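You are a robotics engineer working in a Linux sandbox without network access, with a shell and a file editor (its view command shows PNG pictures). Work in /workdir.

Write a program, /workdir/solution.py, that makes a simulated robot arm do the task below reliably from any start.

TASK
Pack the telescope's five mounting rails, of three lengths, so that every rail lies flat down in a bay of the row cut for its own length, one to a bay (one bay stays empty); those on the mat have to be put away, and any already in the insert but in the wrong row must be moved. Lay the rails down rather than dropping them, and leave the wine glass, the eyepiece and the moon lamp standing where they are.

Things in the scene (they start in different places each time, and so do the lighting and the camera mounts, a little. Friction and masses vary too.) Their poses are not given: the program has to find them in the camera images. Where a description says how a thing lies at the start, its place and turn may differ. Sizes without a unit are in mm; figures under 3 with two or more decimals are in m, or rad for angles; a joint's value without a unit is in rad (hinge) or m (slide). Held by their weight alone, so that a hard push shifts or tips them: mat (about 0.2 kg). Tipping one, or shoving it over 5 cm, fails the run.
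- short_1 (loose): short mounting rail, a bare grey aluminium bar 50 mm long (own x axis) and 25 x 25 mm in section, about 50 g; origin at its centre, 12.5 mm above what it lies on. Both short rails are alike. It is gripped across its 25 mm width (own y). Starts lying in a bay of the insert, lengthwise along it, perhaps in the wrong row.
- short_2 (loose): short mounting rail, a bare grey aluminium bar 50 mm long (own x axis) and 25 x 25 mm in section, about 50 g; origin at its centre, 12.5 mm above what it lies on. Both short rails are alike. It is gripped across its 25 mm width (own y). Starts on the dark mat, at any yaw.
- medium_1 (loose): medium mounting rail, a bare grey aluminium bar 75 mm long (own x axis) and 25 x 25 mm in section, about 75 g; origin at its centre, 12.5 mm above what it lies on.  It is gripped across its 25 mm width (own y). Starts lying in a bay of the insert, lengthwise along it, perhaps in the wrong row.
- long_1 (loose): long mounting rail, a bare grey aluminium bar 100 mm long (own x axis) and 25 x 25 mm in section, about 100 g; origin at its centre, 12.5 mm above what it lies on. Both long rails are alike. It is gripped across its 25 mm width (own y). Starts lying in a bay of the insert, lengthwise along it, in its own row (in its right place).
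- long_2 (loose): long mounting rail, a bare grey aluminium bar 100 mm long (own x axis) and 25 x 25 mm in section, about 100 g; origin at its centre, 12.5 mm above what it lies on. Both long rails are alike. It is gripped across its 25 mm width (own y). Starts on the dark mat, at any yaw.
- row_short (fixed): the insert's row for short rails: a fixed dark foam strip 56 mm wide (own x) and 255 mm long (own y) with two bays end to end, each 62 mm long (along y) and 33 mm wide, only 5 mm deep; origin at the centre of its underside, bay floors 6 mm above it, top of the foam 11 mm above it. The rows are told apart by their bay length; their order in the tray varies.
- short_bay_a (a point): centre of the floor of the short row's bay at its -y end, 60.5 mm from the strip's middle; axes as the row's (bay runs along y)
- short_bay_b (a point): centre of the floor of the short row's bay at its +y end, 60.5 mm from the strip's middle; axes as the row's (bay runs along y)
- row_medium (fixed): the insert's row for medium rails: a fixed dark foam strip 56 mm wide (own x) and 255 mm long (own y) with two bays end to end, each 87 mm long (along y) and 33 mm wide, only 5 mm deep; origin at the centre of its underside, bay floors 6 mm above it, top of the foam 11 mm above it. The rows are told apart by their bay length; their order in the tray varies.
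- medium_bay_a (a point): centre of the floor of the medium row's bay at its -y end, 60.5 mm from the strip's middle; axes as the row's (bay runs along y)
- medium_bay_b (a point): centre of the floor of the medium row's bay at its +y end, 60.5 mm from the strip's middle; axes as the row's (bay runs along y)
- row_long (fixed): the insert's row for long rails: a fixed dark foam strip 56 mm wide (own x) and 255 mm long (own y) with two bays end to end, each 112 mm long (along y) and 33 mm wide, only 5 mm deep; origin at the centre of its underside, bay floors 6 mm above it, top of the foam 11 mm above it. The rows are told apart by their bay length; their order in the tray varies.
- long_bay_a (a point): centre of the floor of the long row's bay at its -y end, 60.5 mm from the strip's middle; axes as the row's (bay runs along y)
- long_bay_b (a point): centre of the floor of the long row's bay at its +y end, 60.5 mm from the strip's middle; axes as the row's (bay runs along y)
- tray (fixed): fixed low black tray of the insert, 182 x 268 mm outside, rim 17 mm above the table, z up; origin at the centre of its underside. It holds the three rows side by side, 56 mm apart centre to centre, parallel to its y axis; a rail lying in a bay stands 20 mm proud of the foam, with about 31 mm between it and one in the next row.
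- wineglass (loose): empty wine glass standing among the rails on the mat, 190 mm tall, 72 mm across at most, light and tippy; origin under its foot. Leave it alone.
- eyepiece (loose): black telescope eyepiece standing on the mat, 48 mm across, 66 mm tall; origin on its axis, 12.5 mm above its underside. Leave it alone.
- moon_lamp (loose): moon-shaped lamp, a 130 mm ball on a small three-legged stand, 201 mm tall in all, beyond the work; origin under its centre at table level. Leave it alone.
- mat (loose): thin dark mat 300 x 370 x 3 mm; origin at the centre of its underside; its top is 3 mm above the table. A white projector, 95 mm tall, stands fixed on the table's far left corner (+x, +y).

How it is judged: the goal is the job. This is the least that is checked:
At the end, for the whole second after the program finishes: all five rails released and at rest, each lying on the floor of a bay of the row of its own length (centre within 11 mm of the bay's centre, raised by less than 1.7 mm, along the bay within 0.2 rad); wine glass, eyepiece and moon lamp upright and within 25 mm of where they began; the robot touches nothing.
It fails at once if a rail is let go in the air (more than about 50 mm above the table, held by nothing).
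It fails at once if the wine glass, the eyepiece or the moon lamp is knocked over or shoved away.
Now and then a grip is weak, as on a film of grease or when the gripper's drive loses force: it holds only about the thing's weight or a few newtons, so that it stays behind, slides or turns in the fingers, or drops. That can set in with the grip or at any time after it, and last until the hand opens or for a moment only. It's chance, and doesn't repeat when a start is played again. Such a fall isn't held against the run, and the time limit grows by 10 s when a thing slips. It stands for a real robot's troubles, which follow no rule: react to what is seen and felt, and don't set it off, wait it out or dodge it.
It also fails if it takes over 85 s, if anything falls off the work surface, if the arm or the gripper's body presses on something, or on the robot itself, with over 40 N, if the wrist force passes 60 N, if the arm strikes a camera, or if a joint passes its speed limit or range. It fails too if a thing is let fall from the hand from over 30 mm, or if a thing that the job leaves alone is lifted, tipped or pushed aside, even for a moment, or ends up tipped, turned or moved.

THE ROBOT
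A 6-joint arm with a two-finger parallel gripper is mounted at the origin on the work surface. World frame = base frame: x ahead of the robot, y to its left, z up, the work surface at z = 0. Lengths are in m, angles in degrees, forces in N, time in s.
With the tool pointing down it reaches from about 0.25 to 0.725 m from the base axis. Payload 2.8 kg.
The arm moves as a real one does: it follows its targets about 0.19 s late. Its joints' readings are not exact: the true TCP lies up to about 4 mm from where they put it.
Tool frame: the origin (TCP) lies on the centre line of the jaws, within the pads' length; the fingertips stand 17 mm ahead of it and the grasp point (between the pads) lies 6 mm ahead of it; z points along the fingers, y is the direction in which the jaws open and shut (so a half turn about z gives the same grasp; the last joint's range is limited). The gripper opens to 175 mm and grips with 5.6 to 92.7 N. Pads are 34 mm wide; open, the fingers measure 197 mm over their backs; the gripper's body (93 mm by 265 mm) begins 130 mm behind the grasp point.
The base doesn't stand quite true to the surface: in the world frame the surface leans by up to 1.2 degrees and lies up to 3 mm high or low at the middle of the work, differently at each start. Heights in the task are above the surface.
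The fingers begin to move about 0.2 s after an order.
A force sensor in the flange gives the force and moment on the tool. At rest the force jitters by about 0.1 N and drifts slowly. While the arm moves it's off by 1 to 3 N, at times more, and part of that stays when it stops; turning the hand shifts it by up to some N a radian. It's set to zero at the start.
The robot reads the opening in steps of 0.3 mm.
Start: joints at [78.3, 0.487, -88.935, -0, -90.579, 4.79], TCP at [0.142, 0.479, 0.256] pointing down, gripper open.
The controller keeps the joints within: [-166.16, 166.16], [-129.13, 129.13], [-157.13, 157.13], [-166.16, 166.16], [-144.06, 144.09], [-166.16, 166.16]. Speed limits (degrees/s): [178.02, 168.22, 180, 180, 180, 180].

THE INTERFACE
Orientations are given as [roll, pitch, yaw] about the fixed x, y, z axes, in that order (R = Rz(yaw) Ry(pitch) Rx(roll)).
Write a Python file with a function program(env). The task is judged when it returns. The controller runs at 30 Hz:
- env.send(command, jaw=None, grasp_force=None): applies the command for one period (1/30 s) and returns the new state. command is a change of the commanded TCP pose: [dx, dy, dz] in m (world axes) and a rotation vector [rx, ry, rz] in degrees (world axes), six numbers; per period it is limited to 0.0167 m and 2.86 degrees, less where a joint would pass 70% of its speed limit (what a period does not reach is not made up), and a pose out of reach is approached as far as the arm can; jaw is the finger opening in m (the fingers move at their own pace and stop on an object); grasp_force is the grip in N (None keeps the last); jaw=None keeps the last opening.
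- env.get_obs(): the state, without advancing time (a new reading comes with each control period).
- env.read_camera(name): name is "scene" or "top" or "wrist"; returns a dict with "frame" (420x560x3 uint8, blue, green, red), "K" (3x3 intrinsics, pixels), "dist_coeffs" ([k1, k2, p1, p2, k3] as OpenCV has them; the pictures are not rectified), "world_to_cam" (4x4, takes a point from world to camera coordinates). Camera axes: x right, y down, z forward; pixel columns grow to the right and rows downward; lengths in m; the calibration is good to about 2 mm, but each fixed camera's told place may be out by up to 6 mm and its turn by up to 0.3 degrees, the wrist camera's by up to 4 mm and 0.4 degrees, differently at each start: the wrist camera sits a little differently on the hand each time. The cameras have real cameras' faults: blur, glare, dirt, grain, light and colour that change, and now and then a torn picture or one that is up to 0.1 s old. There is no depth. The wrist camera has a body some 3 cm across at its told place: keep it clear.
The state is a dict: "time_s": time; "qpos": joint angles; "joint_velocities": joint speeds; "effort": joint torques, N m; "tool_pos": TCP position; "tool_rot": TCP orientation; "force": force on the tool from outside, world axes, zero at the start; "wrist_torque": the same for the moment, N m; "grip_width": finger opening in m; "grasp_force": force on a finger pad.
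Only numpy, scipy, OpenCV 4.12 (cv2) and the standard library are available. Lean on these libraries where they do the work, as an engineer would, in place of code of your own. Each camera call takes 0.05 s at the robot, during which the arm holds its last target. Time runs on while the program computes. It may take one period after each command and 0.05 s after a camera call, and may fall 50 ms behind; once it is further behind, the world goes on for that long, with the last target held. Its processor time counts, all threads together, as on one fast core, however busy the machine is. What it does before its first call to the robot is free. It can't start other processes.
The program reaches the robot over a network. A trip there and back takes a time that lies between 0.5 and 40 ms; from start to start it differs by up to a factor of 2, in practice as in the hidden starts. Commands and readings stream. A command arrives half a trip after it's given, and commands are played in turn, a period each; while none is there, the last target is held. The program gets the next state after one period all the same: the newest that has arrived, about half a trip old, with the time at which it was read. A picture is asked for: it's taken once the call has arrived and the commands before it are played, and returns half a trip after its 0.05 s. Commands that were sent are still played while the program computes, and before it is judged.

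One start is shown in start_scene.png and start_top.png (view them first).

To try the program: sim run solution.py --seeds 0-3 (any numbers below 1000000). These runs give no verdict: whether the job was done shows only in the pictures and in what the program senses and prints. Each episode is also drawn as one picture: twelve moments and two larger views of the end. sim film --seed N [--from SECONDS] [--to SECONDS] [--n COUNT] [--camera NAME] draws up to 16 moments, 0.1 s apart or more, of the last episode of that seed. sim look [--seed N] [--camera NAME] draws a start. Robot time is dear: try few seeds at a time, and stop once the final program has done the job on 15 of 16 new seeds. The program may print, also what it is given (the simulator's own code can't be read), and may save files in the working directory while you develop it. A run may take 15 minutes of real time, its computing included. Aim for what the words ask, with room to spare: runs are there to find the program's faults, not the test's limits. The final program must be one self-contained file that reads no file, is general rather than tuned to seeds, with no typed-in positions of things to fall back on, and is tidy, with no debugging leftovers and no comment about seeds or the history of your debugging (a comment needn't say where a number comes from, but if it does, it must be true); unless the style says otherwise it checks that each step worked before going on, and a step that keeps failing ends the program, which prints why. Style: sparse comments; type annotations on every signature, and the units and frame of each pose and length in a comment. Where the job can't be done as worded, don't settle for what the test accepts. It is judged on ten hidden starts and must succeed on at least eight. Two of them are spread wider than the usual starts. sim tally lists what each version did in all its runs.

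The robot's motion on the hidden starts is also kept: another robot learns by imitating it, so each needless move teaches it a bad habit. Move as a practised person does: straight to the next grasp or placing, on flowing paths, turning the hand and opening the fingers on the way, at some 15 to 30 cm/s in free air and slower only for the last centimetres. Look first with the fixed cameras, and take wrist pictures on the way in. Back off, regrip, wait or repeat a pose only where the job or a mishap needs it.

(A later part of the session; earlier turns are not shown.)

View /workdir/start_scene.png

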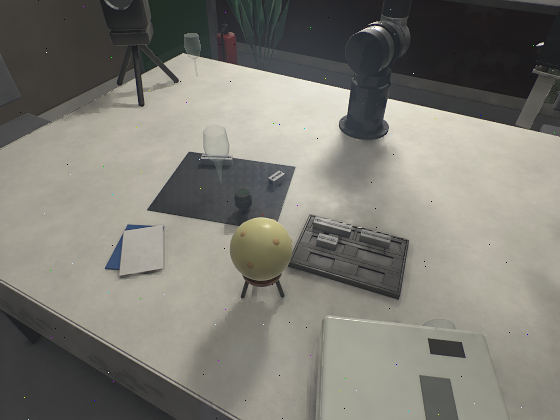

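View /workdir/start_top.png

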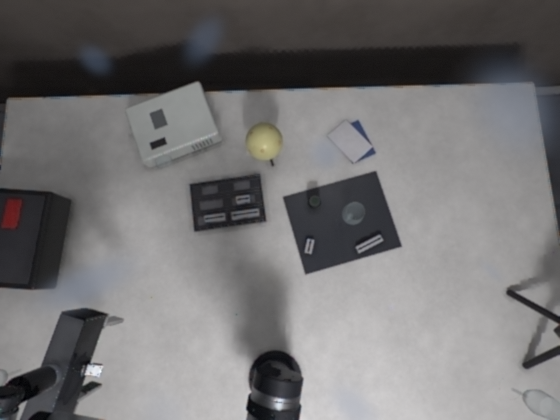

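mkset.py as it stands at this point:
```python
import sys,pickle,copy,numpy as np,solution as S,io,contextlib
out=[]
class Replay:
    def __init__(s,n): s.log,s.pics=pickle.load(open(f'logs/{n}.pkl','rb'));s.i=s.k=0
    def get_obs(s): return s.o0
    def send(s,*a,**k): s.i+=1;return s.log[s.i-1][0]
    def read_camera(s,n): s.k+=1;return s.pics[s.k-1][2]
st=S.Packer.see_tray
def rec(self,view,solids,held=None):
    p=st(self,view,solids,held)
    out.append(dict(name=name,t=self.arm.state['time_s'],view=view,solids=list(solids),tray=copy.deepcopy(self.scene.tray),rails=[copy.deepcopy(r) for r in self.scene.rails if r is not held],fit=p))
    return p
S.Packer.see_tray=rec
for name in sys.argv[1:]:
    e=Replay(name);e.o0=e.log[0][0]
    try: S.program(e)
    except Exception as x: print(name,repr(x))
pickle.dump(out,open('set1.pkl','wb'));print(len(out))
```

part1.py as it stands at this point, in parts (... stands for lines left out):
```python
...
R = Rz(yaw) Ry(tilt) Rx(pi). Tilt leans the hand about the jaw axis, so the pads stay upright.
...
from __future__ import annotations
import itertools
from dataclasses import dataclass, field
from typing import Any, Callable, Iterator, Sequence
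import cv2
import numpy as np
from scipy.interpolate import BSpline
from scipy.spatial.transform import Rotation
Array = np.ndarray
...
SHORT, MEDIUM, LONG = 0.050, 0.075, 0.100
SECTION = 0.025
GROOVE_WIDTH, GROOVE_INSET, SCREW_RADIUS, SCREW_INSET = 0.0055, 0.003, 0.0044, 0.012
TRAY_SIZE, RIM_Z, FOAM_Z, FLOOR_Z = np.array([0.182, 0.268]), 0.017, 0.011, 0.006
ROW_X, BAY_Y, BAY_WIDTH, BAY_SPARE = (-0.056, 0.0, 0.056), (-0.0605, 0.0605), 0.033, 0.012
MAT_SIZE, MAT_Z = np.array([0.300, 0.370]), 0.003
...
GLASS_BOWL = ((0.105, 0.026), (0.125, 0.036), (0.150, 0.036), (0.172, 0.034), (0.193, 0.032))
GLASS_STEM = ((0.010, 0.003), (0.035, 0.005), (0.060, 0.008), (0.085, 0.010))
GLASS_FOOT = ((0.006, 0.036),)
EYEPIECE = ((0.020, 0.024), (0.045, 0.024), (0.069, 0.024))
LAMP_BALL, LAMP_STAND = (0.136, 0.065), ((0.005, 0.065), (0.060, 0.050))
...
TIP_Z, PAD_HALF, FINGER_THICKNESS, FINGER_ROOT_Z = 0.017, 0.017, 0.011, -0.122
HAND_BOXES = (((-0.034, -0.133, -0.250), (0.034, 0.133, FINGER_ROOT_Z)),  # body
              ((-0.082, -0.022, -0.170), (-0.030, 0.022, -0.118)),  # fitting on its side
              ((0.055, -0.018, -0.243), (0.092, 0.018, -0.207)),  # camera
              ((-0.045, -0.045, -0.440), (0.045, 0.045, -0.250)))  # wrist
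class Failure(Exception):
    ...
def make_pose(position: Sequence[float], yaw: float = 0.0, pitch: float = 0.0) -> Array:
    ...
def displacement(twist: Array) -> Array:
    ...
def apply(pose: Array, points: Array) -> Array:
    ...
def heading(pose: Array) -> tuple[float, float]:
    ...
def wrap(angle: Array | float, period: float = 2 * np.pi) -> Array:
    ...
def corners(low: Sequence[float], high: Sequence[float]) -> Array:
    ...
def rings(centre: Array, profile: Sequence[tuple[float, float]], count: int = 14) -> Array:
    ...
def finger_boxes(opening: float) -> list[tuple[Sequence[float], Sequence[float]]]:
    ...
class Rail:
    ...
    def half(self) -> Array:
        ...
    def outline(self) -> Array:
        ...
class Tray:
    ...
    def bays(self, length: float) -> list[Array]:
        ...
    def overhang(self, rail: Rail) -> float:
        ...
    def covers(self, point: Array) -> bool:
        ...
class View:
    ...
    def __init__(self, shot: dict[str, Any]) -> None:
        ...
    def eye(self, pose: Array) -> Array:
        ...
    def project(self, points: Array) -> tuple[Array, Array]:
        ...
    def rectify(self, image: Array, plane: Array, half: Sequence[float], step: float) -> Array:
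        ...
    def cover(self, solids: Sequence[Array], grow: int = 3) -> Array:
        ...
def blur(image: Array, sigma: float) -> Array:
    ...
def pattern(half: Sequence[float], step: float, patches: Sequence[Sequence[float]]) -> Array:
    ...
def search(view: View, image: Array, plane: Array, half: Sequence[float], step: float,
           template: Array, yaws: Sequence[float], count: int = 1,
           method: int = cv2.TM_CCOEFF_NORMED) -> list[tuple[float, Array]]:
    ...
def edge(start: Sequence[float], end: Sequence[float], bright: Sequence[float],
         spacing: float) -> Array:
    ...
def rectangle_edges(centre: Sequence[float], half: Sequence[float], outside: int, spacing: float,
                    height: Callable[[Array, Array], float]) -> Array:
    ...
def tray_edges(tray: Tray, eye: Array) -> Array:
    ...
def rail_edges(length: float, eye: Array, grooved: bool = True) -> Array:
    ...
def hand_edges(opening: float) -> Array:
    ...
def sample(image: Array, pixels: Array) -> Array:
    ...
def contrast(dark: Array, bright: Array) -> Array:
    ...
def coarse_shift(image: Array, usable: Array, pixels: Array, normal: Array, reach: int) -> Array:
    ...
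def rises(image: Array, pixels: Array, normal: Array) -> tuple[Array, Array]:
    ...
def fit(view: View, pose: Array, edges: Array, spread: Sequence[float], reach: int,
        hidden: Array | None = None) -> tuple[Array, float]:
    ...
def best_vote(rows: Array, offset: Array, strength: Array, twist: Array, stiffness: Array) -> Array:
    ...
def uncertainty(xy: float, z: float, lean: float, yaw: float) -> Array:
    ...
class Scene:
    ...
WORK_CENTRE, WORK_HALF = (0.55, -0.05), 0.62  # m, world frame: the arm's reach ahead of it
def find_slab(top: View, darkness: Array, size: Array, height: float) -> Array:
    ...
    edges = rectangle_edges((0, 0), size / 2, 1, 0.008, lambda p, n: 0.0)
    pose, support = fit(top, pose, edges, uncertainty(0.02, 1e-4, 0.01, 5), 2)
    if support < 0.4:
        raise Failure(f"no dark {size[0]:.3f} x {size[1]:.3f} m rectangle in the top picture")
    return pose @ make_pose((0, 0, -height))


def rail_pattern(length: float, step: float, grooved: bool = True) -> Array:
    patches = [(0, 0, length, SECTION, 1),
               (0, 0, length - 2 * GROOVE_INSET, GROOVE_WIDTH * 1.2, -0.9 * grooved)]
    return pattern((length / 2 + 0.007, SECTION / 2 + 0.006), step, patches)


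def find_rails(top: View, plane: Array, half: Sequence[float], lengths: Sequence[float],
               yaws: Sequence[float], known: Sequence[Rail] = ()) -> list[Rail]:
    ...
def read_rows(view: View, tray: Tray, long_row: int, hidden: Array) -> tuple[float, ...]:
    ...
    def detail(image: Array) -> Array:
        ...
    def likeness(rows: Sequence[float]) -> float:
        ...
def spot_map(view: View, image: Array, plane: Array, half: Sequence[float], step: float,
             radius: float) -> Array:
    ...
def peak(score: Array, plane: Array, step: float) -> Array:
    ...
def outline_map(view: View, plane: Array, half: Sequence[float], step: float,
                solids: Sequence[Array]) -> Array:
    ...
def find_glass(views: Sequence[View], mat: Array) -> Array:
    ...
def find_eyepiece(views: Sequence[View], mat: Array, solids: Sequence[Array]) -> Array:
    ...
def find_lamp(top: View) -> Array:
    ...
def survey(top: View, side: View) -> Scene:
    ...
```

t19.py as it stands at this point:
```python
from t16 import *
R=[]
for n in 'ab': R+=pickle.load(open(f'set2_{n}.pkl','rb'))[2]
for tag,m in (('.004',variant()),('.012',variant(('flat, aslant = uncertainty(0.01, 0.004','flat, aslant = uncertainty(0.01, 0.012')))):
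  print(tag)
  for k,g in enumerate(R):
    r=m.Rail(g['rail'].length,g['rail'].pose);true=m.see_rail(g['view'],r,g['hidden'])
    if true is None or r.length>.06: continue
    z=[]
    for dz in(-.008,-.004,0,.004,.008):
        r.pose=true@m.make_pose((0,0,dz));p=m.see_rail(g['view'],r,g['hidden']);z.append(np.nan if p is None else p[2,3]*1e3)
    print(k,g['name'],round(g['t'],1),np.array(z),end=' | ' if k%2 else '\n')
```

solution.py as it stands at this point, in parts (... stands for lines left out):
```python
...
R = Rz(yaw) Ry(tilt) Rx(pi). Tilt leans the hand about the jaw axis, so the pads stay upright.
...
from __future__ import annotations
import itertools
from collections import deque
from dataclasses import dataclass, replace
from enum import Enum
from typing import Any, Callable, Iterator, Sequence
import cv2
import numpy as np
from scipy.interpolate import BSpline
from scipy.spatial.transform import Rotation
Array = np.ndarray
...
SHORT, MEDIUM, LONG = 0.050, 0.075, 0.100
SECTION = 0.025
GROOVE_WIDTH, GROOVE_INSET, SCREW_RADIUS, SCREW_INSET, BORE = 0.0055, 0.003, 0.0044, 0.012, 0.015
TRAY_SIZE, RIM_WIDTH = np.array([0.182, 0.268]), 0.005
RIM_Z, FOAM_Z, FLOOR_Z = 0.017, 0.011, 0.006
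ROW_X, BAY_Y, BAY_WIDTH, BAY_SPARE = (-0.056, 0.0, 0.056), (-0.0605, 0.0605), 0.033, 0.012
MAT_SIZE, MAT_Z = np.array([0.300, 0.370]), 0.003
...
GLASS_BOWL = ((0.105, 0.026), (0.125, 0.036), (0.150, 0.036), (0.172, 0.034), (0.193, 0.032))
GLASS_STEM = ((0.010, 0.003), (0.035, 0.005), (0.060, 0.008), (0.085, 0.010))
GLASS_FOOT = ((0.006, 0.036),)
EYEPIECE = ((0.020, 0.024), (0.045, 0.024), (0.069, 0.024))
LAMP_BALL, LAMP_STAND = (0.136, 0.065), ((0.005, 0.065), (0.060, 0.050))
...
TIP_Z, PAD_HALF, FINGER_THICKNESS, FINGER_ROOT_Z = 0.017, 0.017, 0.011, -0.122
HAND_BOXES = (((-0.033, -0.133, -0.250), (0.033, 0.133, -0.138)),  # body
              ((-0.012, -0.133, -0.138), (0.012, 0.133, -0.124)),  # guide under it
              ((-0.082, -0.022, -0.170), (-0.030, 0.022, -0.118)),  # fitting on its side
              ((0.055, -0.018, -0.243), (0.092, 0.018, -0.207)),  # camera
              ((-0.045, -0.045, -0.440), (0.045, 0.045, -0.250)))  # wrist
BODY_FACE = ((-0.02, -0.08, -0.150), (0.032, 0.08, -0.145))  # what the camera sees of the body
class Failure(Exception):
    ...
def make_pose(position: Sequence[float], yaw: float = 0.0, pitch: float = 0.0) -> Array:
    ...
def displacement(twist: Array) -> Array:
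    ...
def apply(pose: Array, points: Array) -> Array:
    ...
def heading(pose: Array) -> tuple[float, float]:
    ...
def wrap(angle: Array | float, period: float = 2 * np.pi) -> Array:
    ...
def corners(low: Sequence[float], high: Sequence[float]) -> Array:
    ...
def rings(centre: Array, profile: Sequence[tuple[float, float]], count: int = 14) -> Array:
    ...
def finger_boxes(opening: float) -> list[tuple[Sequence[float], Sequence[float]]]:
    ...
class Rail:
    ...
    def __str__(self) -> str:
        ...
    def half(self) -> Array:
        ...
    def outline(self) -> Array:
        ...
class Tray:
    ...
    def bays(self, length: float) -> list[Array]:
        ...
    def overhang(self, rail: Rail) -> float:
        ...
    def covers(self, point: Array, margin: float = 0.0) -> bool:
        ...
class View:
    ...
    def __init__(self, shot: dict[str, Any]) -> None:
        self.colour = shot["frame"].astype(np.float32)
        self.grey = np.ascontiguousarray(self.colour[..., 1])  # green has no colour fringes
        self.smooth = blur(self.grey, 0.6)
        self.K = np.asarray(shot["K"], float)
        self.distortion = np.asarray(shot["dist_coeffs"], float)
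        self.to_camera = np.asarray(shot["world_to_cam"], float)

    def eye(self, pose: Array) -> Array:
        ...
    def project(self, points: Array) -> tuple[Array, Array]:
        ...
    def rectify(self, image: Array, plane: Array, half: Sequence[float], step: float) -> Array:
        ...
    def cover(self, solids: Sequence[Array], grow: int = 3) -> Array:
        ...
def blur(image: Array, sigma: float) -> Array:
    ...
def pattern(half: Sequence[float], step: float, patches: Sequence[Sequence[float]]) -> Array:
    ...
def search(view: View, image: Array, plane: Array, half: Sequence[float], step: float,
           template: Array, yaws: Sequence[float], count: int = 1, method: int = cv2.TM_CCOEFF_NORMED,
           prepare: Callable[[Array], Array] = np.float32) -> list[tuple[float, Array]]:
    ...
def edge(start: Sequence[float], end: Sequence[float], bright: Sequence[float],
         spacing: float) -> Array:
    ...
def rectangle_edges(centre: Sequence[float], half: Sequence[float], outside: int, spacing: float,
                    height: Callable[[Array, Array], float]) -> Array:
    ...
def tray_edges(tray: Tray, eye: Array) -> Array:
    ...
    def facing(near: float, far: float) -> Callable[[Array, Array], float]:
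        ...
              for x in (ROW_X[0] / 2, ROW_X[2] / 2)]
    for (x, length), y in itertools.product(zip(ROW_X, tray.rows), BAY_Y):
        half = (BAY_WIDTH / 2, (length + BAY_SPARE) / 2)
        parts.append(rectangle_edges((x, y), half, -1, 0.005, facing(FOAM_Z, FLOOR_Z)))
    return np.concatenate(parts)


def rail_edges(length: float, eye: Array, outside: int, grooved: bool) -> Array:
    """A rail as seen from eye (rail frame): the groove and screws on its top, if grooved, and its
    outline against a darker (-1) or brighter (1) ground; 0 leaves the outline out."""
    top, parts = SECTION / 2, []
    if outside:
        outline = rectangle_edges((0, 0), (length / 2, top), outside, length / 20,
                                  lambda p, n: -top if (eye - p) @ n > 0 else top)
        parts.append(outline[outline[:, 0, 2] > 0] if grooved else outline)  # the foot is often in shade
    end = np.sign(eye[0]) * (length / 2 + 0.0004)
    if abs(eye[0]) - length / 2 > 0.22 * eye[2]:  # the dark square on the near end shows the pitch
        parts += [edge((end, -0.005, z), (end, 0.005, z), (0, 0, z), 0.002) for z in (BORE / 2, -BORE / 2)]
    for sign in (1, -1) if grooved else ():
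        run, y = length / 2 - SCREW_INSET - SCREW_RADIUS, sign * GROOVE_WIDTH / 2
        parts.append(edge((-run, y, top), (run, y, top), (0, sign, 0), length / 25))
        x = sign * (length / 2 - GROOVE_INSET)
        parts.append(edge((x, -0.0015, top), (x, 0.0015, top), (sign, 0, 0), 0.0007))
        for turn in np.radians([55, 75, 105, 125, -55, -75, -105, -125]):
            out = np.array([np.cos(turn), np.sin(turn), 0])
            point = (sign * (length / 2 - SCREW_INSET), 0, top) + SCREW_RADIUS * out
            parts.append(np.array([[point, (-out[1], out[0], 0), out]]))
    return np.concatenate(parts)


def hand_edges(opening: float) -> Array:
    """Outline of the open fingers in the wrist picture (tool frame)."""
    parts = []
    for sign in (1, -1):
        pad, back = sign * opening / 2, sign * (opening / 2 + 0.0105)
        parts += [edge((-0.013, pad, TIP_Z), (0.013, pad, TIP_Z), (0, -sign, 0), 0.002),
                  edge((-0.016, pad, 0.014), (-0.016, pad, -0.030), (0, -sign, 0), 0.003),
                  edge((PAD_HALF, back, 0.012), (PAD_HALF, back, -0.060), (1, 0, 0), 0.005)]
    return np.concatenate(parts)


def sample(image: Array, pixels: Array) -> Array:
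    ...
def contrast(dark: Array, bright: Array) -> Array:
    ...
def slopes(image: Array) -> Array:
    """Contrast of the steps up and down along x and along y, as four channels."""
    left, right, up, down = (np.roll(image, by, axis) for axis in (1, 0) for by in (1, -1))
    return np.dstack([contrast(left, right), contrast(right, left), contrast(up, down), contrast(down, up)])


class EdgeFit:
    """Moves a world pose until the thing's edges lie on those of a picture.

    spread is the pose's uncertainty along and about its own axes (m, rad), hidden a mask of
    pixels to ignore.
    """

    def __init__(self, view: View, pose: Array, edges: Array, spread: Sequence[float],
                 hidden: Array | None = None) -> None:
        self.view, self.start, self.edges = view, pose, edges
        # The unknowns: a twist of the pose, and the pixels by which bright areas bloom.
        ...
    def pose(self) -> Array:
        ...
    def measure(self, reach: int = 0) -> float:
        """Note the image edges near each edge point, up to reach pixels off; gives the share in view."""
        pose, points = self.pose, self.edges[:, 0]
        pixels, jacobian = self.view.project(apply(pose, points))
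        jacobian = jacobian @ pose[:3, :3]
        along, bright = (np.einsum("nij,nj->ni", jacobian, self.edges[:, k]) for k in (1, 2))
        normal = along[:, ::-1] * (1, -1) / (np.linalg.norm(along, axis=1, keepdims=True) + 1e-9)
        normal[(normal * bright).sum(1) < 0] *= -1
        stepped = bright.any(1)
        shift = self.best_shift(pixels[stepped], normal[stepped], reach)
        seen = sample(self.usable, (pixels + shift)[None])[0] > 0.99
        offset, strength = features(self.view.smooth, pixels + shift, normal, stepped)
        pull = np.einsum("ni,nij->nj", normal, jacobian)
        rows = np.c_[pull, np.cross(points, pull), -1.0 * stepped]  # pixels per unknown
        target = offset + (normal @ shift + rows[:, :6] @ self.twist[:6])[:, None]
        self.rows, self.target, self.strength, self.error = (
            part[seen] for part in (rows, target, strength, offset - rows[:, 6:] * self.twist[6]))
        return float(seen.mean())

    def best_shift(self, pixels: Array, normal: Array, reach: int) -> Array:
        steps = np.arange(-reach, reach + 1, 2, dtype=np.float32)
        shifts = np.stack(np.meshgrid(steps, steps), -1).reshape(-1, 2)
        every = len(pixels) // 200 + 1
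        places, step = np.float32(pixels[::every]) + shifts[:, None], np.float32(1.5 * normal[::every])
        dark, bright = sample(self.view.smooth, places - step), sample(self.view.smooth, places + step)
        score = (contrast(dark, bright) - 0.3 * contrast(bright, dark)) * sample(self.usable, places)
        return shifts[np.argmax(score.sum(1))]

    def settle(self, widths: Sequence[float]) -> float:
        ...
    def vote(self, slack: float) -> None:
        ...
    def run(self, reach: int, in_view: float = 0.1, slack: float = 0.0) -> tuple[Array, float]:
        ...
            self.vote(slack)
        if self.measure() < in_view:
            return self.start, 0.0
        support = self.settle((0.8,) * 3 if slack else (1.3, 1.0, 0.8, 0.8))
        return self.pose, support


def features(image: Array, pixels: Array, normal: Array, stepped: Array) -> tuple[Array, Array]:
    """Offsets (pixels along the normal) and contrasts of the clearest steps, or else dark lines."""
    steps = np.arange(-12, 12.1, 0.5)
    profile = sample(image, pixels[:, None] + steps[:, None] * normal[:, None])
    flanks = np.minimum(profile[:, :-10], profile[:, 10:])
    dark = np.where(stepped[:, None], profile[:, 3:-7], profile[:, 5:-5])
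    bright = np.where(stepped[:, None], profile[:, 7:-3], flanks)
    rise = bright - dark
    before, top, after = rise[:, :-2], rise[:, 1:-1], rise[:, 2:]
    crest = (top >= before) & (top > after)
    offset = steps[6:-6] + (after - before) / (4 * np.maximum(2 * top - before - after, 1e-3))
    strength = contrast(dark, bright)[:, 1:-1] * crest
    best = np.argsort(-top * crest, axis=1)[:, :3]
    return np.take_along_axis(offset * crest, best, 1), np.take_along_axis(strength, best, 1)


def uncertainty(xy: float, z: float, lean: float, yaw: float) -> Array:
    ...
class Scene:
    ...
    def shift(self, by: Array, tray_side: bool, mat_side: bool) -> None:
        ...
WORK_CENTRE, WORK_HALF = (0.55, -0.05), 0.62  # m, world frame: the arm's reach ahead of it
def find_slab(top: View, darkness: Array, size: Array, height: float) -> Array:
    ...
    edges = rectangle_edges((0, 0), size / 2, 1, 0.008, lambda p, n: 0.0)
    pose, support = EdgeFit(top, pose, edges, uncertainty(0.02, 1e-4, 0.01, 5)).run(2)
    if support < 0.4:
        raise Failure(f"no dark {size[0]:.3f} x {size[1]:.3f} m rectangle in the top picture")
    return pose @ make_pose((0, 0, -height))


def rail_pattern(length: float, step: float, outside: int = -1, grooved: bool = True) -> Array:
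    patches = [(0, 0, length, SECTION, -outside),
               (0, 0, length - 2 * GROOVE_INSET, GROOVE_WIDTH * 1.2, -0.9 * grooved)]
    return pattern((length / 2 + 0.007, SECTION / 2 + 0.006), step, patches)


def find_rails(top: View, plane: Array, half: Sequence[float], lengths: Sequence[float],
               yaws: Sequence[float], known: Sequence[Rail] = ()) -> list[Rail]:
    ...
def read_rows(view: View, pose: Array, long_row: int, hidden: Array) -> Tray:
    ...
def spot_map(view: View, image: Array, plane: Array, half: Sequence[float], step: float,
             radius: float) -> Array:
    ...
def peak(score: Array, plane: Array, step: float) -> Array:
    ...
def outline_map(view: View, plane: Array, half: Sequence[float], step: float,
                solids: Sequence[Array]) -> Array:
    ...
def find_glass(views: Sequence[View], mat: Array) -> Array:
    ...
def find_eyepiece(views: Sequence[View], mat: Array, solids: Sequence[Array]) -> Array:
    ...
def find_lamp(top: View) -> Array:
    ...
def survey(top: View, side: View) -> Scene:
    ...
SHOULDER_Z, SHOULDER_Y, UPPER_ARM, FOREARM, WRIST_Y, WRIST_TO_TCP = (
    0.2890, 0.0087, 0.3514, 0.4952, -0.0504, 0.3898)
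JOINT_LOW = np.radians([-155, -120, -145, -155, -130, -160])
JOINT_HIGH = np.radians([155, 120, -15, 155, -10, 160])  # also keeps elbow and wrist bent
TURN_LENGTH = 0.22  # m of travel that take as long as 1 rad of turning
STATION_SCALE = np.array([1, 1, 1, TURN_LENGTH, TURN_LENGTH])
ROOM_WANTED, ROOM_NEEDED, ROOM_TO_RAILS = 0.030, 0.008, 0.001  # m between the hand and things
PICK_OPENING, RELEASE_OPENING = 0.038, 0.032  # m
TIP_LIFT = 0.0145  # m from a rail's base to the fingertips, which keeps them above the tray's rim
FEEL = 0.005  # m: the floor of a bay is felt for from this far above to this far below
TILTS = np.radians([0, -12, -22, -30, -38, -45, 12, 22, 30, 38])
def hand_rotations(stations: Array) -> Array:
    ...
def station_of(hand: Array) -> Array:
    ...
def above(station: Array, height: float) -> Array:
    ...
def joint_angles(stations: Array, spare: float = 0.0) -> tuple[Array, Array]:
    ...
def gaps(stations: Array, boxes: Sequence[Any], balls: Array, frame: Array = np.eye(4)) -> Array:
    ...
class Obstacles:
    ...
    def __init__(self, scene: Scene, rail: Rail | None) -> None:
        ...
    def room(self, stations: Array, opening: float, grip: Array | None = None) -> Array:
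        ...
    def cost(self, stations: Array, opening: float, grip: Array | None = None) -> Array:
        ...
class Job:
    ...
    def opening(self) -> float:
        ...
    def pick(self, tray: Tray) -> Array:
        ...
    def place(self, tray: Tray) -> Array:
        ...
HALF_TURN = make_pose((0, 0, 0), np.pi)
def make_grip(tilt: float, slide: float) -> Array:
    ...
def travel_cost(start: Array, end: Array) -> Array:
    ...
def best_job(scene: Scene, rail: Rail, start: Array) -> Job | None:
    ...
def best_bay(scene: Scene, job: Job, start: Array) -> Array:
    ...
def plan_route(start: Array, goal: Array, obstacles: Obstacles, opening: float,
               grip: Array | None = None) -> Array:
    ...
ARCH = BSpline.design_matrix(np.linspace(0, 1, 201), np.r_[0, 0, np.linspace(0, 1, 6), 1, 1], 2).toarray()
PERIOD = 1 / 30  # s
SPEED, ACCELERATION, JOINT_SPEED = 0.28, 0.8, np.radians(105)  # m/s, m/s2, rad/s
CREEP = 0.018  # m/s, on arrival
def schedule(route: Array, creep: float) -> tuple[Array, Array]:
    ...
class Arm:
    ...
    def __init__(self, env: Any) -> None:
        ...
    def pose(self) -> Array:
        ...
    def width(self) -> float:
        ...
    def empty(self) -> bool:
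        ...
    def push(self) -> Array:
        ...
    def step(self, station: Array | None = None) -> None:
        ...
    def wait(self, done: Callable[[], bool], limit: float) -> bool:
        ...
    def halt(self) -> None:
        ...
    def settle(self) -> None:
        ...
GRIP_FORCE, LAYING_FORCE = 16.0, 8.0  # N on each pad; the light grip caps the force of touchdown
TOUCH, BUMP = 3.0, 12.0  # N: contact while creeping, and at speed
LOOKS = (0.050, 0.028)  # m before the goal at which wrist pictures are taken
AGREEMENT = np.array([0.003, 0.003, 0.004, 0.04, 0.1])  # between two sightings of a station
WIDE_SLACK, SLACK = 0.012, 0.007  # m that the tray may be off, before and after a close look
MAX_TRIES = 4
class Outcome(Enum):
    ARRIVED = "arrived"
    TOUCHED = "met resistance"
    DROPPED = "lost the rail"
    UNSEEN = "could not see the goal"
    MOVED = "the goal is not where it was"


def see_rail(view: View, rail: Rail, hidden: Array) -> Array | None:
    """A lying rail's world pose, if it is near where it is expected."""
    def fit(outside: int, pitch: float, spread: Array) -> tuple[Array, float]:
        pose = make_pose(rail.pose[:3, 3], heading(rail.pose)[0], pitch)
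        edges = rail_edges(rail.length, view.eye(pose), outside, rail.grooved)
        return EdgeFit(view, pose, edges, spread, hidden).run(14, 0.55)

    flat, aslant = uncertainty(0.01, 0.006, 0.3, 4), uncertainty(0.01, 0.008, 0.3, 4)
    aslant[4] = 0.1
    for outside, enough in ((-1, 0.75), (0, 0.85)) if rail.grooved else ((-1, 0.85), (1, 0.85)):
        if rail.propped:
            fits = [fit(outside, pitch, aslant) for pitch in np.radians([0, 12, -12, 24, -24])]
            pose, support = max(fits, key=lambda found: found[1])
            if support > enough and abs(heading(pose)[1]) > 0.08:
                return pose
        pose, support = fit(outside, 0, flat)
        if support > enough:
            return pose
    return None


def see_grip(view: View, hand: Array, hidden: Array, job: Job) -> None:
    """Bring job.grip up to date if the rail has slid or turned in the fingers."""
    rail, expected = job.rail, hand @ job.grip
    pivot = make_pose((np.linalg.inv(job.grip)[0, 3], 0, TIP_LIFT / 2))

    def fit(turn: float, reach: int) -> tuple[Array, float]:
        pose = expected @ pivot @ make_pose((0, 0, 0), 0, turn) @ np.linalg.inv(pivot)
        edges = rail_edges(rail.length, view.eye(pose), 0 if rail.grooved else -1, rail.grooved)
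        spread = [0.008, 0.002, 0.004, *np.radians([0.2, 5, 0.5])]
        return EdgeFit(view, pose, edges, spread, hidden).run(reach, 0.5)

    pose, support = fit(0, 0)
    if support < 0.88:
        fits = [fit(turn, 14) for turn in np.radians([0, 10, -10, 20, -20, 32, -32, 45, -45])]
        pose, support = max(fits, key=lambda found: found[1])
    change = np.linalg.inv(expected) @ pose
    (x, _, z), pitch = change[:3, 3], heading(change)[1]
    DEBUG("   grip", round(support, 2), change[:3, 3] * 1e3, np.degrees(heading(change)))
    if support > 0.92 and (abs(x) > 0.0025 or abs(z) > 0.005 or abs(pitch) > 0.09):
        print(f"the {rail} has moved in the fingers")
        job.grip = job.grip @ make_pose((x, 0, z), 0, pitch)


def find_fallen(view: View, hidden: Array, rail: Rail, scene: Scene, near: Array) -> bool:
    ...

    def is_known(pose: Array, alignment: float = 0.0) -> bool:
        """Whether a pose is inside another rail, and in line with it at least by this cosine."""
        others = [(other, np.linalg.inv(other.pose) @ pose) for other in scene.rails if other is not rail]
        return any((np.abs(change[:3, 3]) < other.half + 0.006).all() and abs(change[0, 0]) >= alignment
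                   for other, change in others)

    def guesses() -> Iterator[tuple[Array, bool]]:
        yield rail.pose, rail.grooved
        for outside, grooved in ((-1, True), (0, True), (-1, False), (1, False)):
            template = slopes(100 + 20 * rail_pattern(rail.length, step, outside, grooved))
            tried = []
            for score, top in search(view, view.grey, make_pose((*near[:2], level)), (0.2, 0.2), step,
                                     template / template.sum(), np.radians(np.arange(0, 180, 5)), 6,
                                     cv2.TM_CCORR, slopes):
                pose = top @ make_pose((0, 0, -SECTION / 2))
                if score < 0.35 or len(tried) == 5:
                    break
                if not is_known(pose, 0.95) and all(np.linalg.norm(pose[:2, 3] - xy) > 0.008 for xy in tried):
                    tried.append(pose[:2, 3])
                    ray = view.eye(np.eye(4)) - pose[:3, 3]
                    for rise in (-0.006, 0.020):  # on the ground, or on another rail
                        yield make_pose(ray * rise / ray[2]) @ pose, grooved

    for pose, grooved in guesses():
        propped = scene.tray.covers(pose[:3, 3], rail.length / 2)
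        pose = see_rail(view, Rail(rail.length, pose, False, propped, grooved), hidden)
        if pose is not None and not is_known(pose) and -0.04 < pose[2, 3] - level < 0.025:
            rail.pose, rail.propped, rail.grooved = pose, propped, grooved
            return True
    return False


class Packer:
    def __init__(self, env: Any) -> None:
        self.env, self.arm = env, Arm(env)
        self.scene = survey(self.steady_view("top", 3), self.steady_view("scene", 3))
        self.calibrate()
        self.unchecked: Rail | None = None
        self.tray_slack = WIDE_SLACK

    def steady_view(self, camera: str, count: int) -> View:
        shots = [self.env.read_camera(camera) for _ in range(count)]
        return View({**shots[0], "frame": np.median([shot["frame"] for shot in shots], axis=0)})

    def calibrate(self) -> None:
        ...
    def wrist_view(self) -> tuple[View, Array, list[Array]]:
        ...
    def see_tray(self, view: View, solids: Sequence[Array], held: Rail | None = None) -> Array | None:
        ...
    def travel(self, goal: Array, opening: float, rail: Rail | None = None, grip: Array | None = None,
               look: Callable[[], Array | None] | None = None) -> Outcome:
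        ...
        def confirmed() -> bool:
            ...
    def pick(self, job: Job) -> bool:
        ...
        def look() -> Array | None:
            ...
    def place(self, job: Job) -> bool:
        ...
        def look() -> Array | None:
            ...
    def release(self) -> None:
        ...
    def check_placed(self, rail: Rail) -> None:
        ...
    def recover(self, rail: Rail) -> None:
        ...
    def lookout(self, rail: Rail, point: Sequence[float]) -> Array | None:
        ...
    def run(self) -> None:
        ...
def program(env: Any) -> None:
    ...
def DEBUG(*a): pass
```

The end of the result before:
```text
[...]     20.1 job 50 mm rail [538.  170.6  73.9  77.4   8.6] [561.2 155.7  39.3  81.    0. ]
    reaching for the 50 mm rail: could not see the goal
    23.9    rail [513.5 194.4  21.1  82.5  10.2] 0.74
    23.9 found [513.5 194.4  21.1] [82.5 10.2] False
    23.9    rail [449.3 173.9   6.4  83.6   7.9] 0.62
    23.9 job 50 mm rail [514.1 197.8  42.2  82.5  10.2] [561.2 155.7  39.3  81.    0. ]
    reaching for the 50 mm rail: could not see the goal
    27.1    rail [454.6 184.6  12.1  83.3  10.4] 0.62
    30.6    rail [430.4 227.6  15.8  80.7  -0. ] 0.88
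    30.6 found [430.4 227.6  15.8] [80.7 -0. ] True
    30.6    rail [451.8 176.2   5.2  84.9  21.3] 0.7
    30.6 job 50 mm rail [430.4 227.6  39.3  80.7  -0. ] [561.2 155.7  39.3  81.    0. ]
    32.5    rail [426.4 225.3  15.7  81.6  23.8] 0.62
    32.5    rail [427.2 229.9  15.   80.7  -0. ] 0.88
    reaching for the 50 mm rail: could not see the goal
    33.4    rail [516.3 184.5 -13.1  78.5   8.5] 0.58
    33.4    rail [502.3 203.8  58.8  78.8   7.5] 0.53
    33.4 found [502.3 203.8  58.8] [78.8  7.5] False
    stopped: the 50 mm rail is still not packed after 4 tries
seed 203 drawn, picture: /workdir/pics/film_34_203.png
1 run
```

```bash
cd /workdir && cat > mkset3.py <<'E'
# collect every wrist view of logs, calibrated, with hand solids
import sys,pickle,numpy as np,solution as S
class Replay:
    def __init__(s,n): s.log,s.pics=pickle.load(open(f'logs/{n}.pkl','rb'));s.i=s.k=0
    def get_obs(s): return s.log[0][0]
    def read_camera(s,n): s.k+=1;return s.pics[s.k-1][2]
out={}
for n in sys.argv[1:]:
    e=Replay(n);p=S.Packer(e);V=[]
    while e.k<len(e.pics):
        p.arm.state=e.log[e.pics[e.k][1]-1][0];v,h,sol=p.wrist_view();V.append((p.arm.state['time_s'],v,h,sol))
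    out[n]=(p.scene,V)
pickle.dump(out,open('set3.pkl','wb'))
E
export OMP_NUM_THREADS=1 OPENBLAS_NUM_THREADS=1; python3 mkset3.py e5c0a 7081d c47dd; python3 - <<'E'
import pickle,numpy as np,cv2,solution as S
sc,V=pickle.load(open('/workdir/set3.pkl','rb'))['c47dd']
ims=[];last=-1
for t,v,h,sol in V:
    if min(abs(t-x) for x in (8,14.3,17.2,20.1,23.9,27.1,30.6,33.4,32.5))<.06 and t!=last:
        last=t;im=(255*(v.colour/np.percentile(v.colour,95))**.7).clip(0,255).astype(np.uint8)[:320,80:480];im=cv2.resize(im,None,fx=1.6,fy=1.6,interpolation=2);cv2.putText(im,f'{t:.1f}',(5,500),0,.7,(0,0,255),2);ims.append(im)
cv2.imwrite('/workdir/pics/z.png',np.vstack([np.hstack(ims[i:i+3]) for i in range(0,9,3)]))
E
```

View /workdir/pics/z.png

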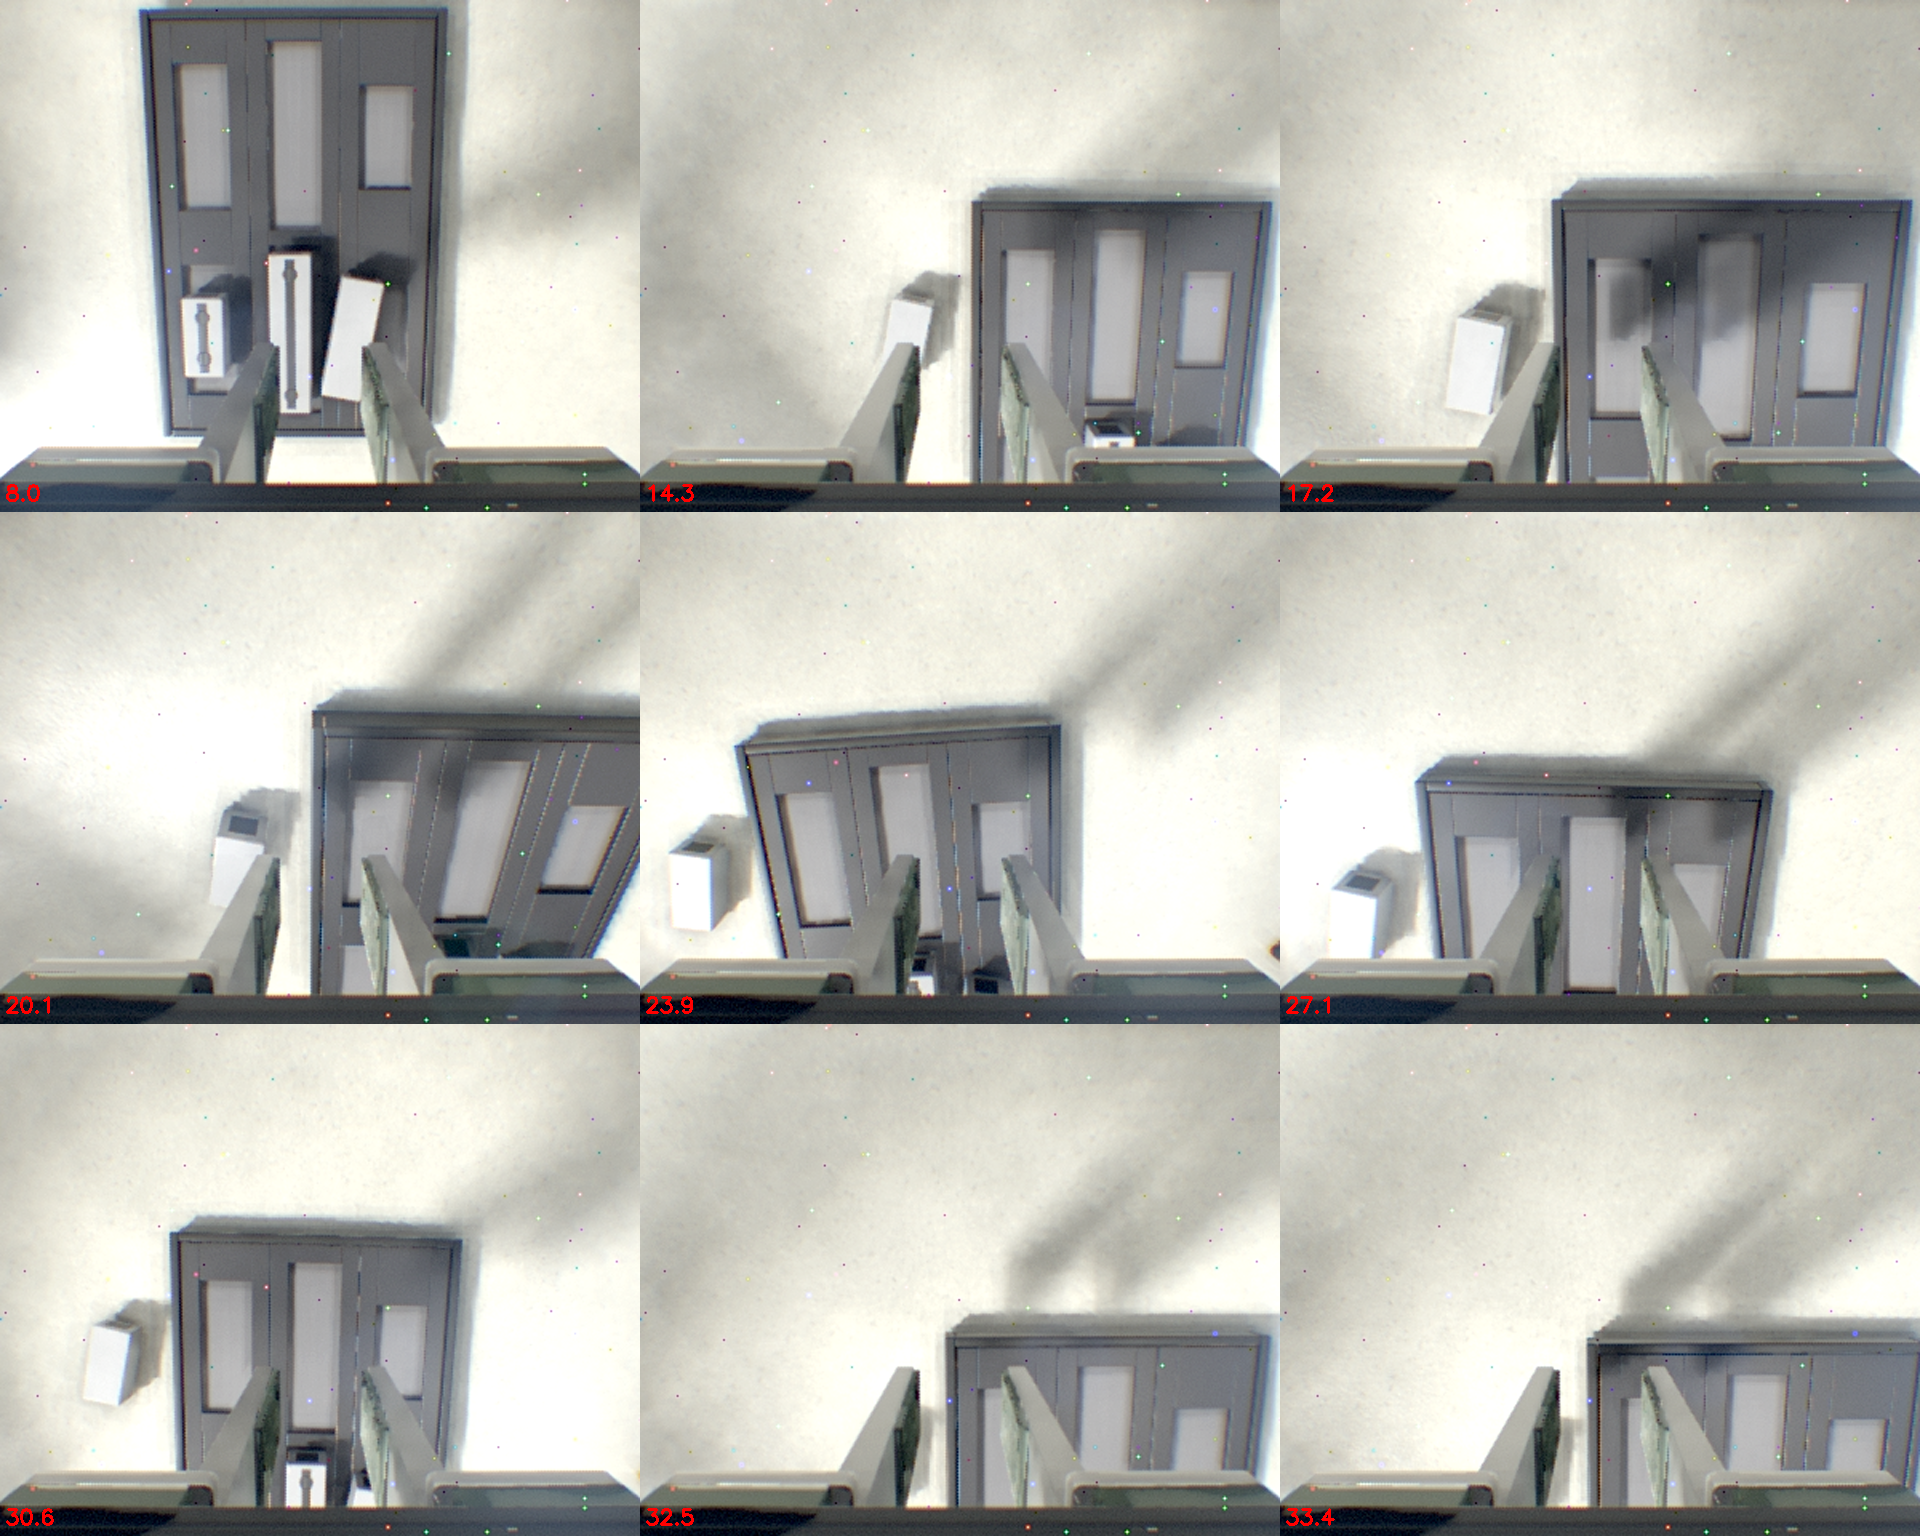

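```bash
cd /workdir && python3 - <<'E'
s=open('solution.py').read()
def rep(a,b,n=1):
    global s
    assert s.count(a)==n,(a,s.count(a))
    s=s.replace(a,b)
a=s.index('def rail_edges(');b=s.index('def hand_edges(')
s=s[:a]+'''def rail_edges(length: float, eye: Array, grooved: bool, outlined: bool = True) -> Array:
    """The top face of a rail, and its near end, as seen from eye (rail frame)."""
    top, parts = SECTION / 2, []
    if outlined and grooved:  # where a side is in view, it hardly differs from the top
        outline = rectangle_edges((0, 0), (length / 2, top), -1, length / 20,
                                  lambda p, n: 0 if (eye - p) @ n > 0 else top)
        parts.append(outline[outline[:, 0, 2] > 0])
    end = np.sign(eye[0]) * (length / 2 + 0.0004)
    if abs(eye[0]) - length / 2 > 0.22 * eye[2]:  # the dark square on the near end shows the pitch
        parts += [edge((end, -0.005, z), (end, 0.005, z), (0, 0, z), 0.002) for z in (BORE / 2, -BORE / 2)]
    for sign in (1, -1):
        if not grooved:
            x, y = sign * length / 2, sign * top
            parts += [edge((-x, y, top), (x, y, top), (0, -sign, 0), length / 16.5),
                      edge((x, -0.010, top), (x, 0.010, top), (-sign, 0, 0), 0.0016)]
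            continue
        run, y = length / 2 - SCREW_INSET - SCREW_RADIUS, sign * GROOVE_WIDTH / 2
        parts.append(edge((-run, y, top), (run, y, top), (0, sign, 0), length / 25))
        x = sign * (length / 2 - GROOVE_INSET)
        parts.append(edge((x, -0.0015, top), (x, 0.0015, top), (sign, 0, 0), 0.0007))
        for turn in np.radians([55, 75, 105, 125, -55, -75, -105, -125]):
            out = np.array([np.cos(turn), np.sin(turn), 0])
            point = (sign * (length / 2 - SCREW_INSET), 0, top) + SCREW_RADIUS * out
            parts.append(np.array([[point, (-out[1], out[0], 0), out]]))
    return np.concatenate(parts)


'''+s[b:]
rep('''    pixels to ignore.
    """

    def __init__(self, view: View, pose: Array, edges: Array, spread: Sequence[float],
                 hidden: Array | None = None) -> None:
        self.view, self.start, self.edges = view, pose, edges
''','''    pixels to ignore. Unless signed, either side of an edge may be the bright one.
    """

    def __init__(self, view: View, pose: Array, edges: Array, spread: Sequence[float],
                 hidden: Array | None = None, signed: bool = True) -> None:
        self.view, self.start, self.edges, self.signed = view, pose, edges, signed
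''')
rep('pixels + shift, normal, stepped)','pixels + shift, normal, stepped, self.signed)')
rep('''        score = (contrast(dark, bright) - 0.3 * contrast(bright, dark)) * sample(self.usable, places)
        return shifts[np.argmax(score.sum(1))]''','''        score = contrast(dark, bright) + (-0.3 if self.signed else 0.7) * contrast(bright, dark)
        return shifts[np.argmax((score * sample(self.usable, places)).sum(1))]''')
rep('normal: Array, stepped: Array) -> tuple[Array, Array]:','normal: Array, stepped: Array,\n             signed: bool) -> tuple[Array, Array]:')
rep('''    rise = bright - dark
''','''    if not signed:
        dark, bright = np.minimum(dark, bright), np.maximum(dark, bright)
    rise = bright - dark
''')
rep('rail_edges(rail.length, view.eye(pose), 0 if rail.grooved else -1, rail.grooved)','rail_edges(rail.length, view.eye(pose), rail.grooved, outlined=False)')
rep('return EdgeFit(view, pose, edges, spread, hidden).run(reach, 0.5)','return EdgeFit(view, pose, edges, spread, hidden, rail.grooved).run(reach, 0.5)')
a=s.index('def see_rail(');b=s.index('def see_grip(')
s=s[:a]+'''def face_fits(view: View, pose: Array, rail: Rail, hidden: Array) -> bool:
    """Whether a world pose puts a rail's top face on something pale that is smooth across."""
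    top, half = pose @ make_pose((0, 0, SECTION / 2)), rail.half[:2] - 0.002
    face = view.rectify(view.smooth, top, half, 0.001)
    seen = ~view.rectify(hidden, top, half, 0.001).any(0)
    if not seen.any():
        return False
    bands = np.array([face[:5], face[-5:]] if rail.grooved else [face])[..., seen]
    uneven = np.median(np.ptp(bands, axis=1) / (bands.mean(1) + 10), axis=1).max()
    STAT.append((round(float(np.median(bands) / view.white), 2), round(float(uneven), 2), round(float(seen.mean()), 2)))
    return np.median(bands) > 0.4 * view.white and uneven < 0.2


STAT = []


def see_rail(view: View, rail: Rail, hidden: Array, in_view: float = 0.55) -> Array | None:
    """A lying rail's world pose, if it is near where it is expected."""
    def fit(outlined: bool, pitch: float, spread: Array) -> tuple[Array, float]:
        pose = make_pose(rail.pose[:3, 3], heading(rail.pose)[0], pitch)
        edges = rail_edges(rail.length, view.eye(pose), rail.grooved, outlined)
        return EdgeFit(view, pose, edges, spread, hidden, rail.grooved).run(14, in_view)

    flat, aslant = uncertainty(0.01, 0.006, 0.3, 4), uncertainty(0.01, 0.008, 0.3, 4)
    aslant[4] = 0.1
    for outlined, enough in ((True, 0.75), (False, 0.85)) if rail.grooved else ((True, 0.7),):
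        pose, support = fit(outlined, 0, flat)
        if rail.propped:
            fits = [fit(outlined, pitch, aslant) for pitch in np.radians([0, 12, -12, 24, -24])]
            best = max(fits, key=lambda found: found[1])
            if best[1] > support and abs(heading(best[0])[1]) > 0.08:
                pose, support = best
        if support > enough and face_fits(view, pose, rail, hidden):
            STAT[-1] += (round(support, 2),)
            return pose
    return None


'''+s[b:]
rep('''        self.smooth = blur(self.grey, 0.6)
''','''        self.smooth, self.white = blur(self.grey, 0.6), np.percentile(self.grey[::8, ::8], 90)
''')
a=s.index('    def guesses(');b=s.index('class Packer:')
s=s[:a]+'''    def guesses() -> Iterator[tuple[Array, bool]]:
        yield rail.pose, rail.grooved
        pale = np.maximum(view.grey, 0.35 * view.white)
        for grooved in (True, False):
            template = slopes(100 + 20 * rail_pattern(rail.length, step, grooved))
            template += 0.7 * slopes(100 - 20 * rail_pattern(rail.length, step, False))
            tried = []
            for score, top in search(view, pale, make_pose((*near[:2], level)), (0.2, 0.2), step,
                                     template / template.sum(), np.radians(np.arange(0, 180, 5)), 6,
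                                     cv2.TM_CCORR, slopes):
                pose = top @ make_pose((0, 0, -SECTION / 2))
                if score < 0.2 or len(tried) == 8:
                    break
                if not is_known(pose, 0.95) and all(np.linalg.norm(pose[:2, 3] - xy) > 0.008 for xy in tried):
                    tried.append(pose[:2, 3])
                    ray = view.eye(np.eye(4)) - pose[:3, 3]
                    for rise in (-0.006, 0.020):  # on the ground, or on another rail
                        yield make_pose(ray * rise / ray[2]) @ pose, grooved

    def can_rest(pose: Array) -> bool:
        """Only another rail holds it up above the tray's rim."""
        others = [other for other in scene.rails if other is not rail]
        raised = any((np.abs(apply(np.linalg.inv(other.pose) @ pose, np.outer(np.linspace(-1, 1, 9), (rail.half[0], 0, 0)))[:, :2]) < other.half[:2] + SECTION / 2).all(1).any() for other in others)
        return -0.012 < pose[2, 3] - SECTION / 2 - scene.tray.pose[2, 3] < 0.005 + (FLOOR_Z + SECTION if raised else FOAM_Z + 0.003)

    for pose, grooved in guesses():
        guess = Rail(rail.length, pose, False, scene.tray.covers(pose[:3, 3], rail.length / 2), grooved)
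        if can_rest(pose) and (pose := see_rail(view, guess, hidden, 0.8)) is not None and not is_known(pose) and can_rest(pose):
            rail.pose, rail.propped, rail.grooved = pose, guess.propped, grooved
            return True
    return False


'''+s[b:]
rep('''def rail_pattern(length: float, step: float, outside: int = -1, grooved: bool = True) -> Array:
    patches = [(0, 0, length, SECTION, -outside),''','''def rail_pattern(length: float, step: float, grooved: bool = True) -> Array:
    patches = [(0, 0, length, SECTION, 1),''')
open('solution.py','w').write(s)
E
export OMP_NUM_THREADS=1 OPENBLAS_NUM_THREADS=1; python3 mkset3.py e5c0a 7081d c47dd 174d1 4d030 b00fe ec920 b3ca9 7cc20
cat > t20.py <<'E'
import pickle,numpy as np,solution as S
R=[]
for n in 'ab': R+=pickle.load(open(f'set2_{n}.pkl','rb'))[2]
o=[]
for k,g in enumerate(R):
    v=g['view'];v.white=np.percentile(v.grey[::8,::8],90);S.STAT.clear()
    p=S.see_rail(v,S.Rail(g['rail'].length,g['rail'].pose),g['hidden'])
    if g['fit'][0] is not None: o.append(f"{k}{'' if p is not None else 'FAIL'}{S.STAT}")
print(' '.join(o))
E
python3 t20.py
```

```text
0[(1.0, 0.01, 1.0, 1.0)] 1[(1.0, 0.03, 1.0, 0.98)] 2[(0.86, 0.04, 1.0, 1.0)] 3[(1.0, 0.0, 1.0, 0.94)] 4[(0.96, 0.04, 1.0, 0.98)] 5[(0.69, 0.02, 1.0, 1.0)] 6[(1.0, 0.0, 1.0, 1.0)] 7[(1.0, 0.03, 1.0, 1.0)] 8[(0.61, 0.08, 1.0, 0.86)] 9[(1.0, 0.0, 1.0, 0.94)] 10[(1.0, 0.0, 1.0, 0.96)] 15[(1.0, 0.0, 1.0, 1.0)] 16[(1.0, 0.0, 1.0, 1.0)] 17[(0.85, 0.02, 1.0, 1.0)] 18[(0.95, 0.03, 1.0, 1.0)] 19[(1.0, 0.03, 1.0, 1.0)] 20[(1.0, 0.03, 1.0, 1.0)] 21[(1.0, 0.0, 1.0, 1.0)] 22[(1.0, 0.01, 1.0, 0.98)] 23[(0.9, 0.03, 1.0, 1.0)] 24[(0.51, 0.11, 0.98, 0.94)] 25FAIL[(0.3, 0.06, 1.0), (0.3, 0.06, 1.0)] 26[(0.41, 0.06, 1.0, 1.0)] 27[(0.68, 0.11, 0.51, 0.81)] 28[(0.68, 0.04, 1.0, 0.99)] 29[(0.66, 0.05, 1.0, 1.0)] 30[(0.52, 0.05, 1.0, 0.96)] 31[(0.62, 0.05, 1.0, 0.99)] 32[(0.58, 0.06, 1.0, 1.0)] 33[(0.5, 0.06, 1.0, 1.0)] 34[(0.77, 0.04, 1.0, 1.0)] 35[(0.74, 0.02, 1.0, 1.0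)] 36[(0.71, 0.03, 1.0, 1.0)] 37[(0.79, 0.02, 1.0, 1.0)] 38[(0.79, 0.02, 1.0, 1.0)] 39[(0.74, 0.02, 1.0, 1.0)] 40[(0.78, 0.02, 1.0, 0.96)] 41[(0.72, 0.03, 1.0, 1.0)] 42[(0.5, 0.04, 1.0, 0.99)] 43[(0.87, 0.02, 1.0, 1.0)] 44[(0.82, 0.02, 1.0, 1.0)] 45[(0.79, 0.03, 1.0, 1.0)] 46[(0.63, 0.08, 1.0, 1.0)] 47[(0.65, 0.03, 1.0, 1.0)] 52[(0.87, 0.03, 1.0, 0.84)] 53[(0.65, 0.03, 1.0, 0.82)] 54[(0.61, 0.02, 1.0, 1.0)] 55[(0.65, 0.03, 1.0, 0.95)] 56[(0.62, 0.05, 1.0, 1.0)] 57[(0.41, 0.04, 1.0, 1.0)] 58[(0.84, 0.04, 0.15, 0.95)] 59[(0.77, 0.16, 1.0, 1.0)] 60[(0.77, 0.14, 1.0, 1.0)] 61[(0.71, 0.03, 1.0, 1.0)] 62[(1.0, 0.0, 1.0, 0.94)] 63[(1.0, 0.0, 1.0, 1.0)] 64[(0.95, 0.01, 1.0, 0.9)] 65[(0.88, 0.04, 1.0, 1.0)] 66[(0.7, 0.05, 1.0, 0.99)] 67[(0.49, 0.05, 1.0, 0.97)] 68[(0.9, 0.07, 1.0, 1.0)] 69[(0.86, 0.03, 1.0, 1.0)] 70[(0.61, 0.08, 1.0, 0.99)] 71[(0.89, 0.01, 1.0, 1.0)] 72[(0.91, 0.03, 1.0, 1.0)] 73[(0.63, 0.04, 1.0, 1.0)] 74[(0.93, 0.02, 1.0, 1.0)] 75[(0.91, 0.03, 1.0, 1.0)] 76[(0.79, 0.03, 1.0, 1.0)] 77[(0.86, 0.02, 1.0, 1.0)] 78[(0.85, 0.03, 1.0, 0.95)] 79[(1.0, 0.0, 1.0, 0.9)] 80[(1.0, 0.0, 1.0, 0.97)] 81[(0.64, 0.05, 1.0, 0.94)]
```

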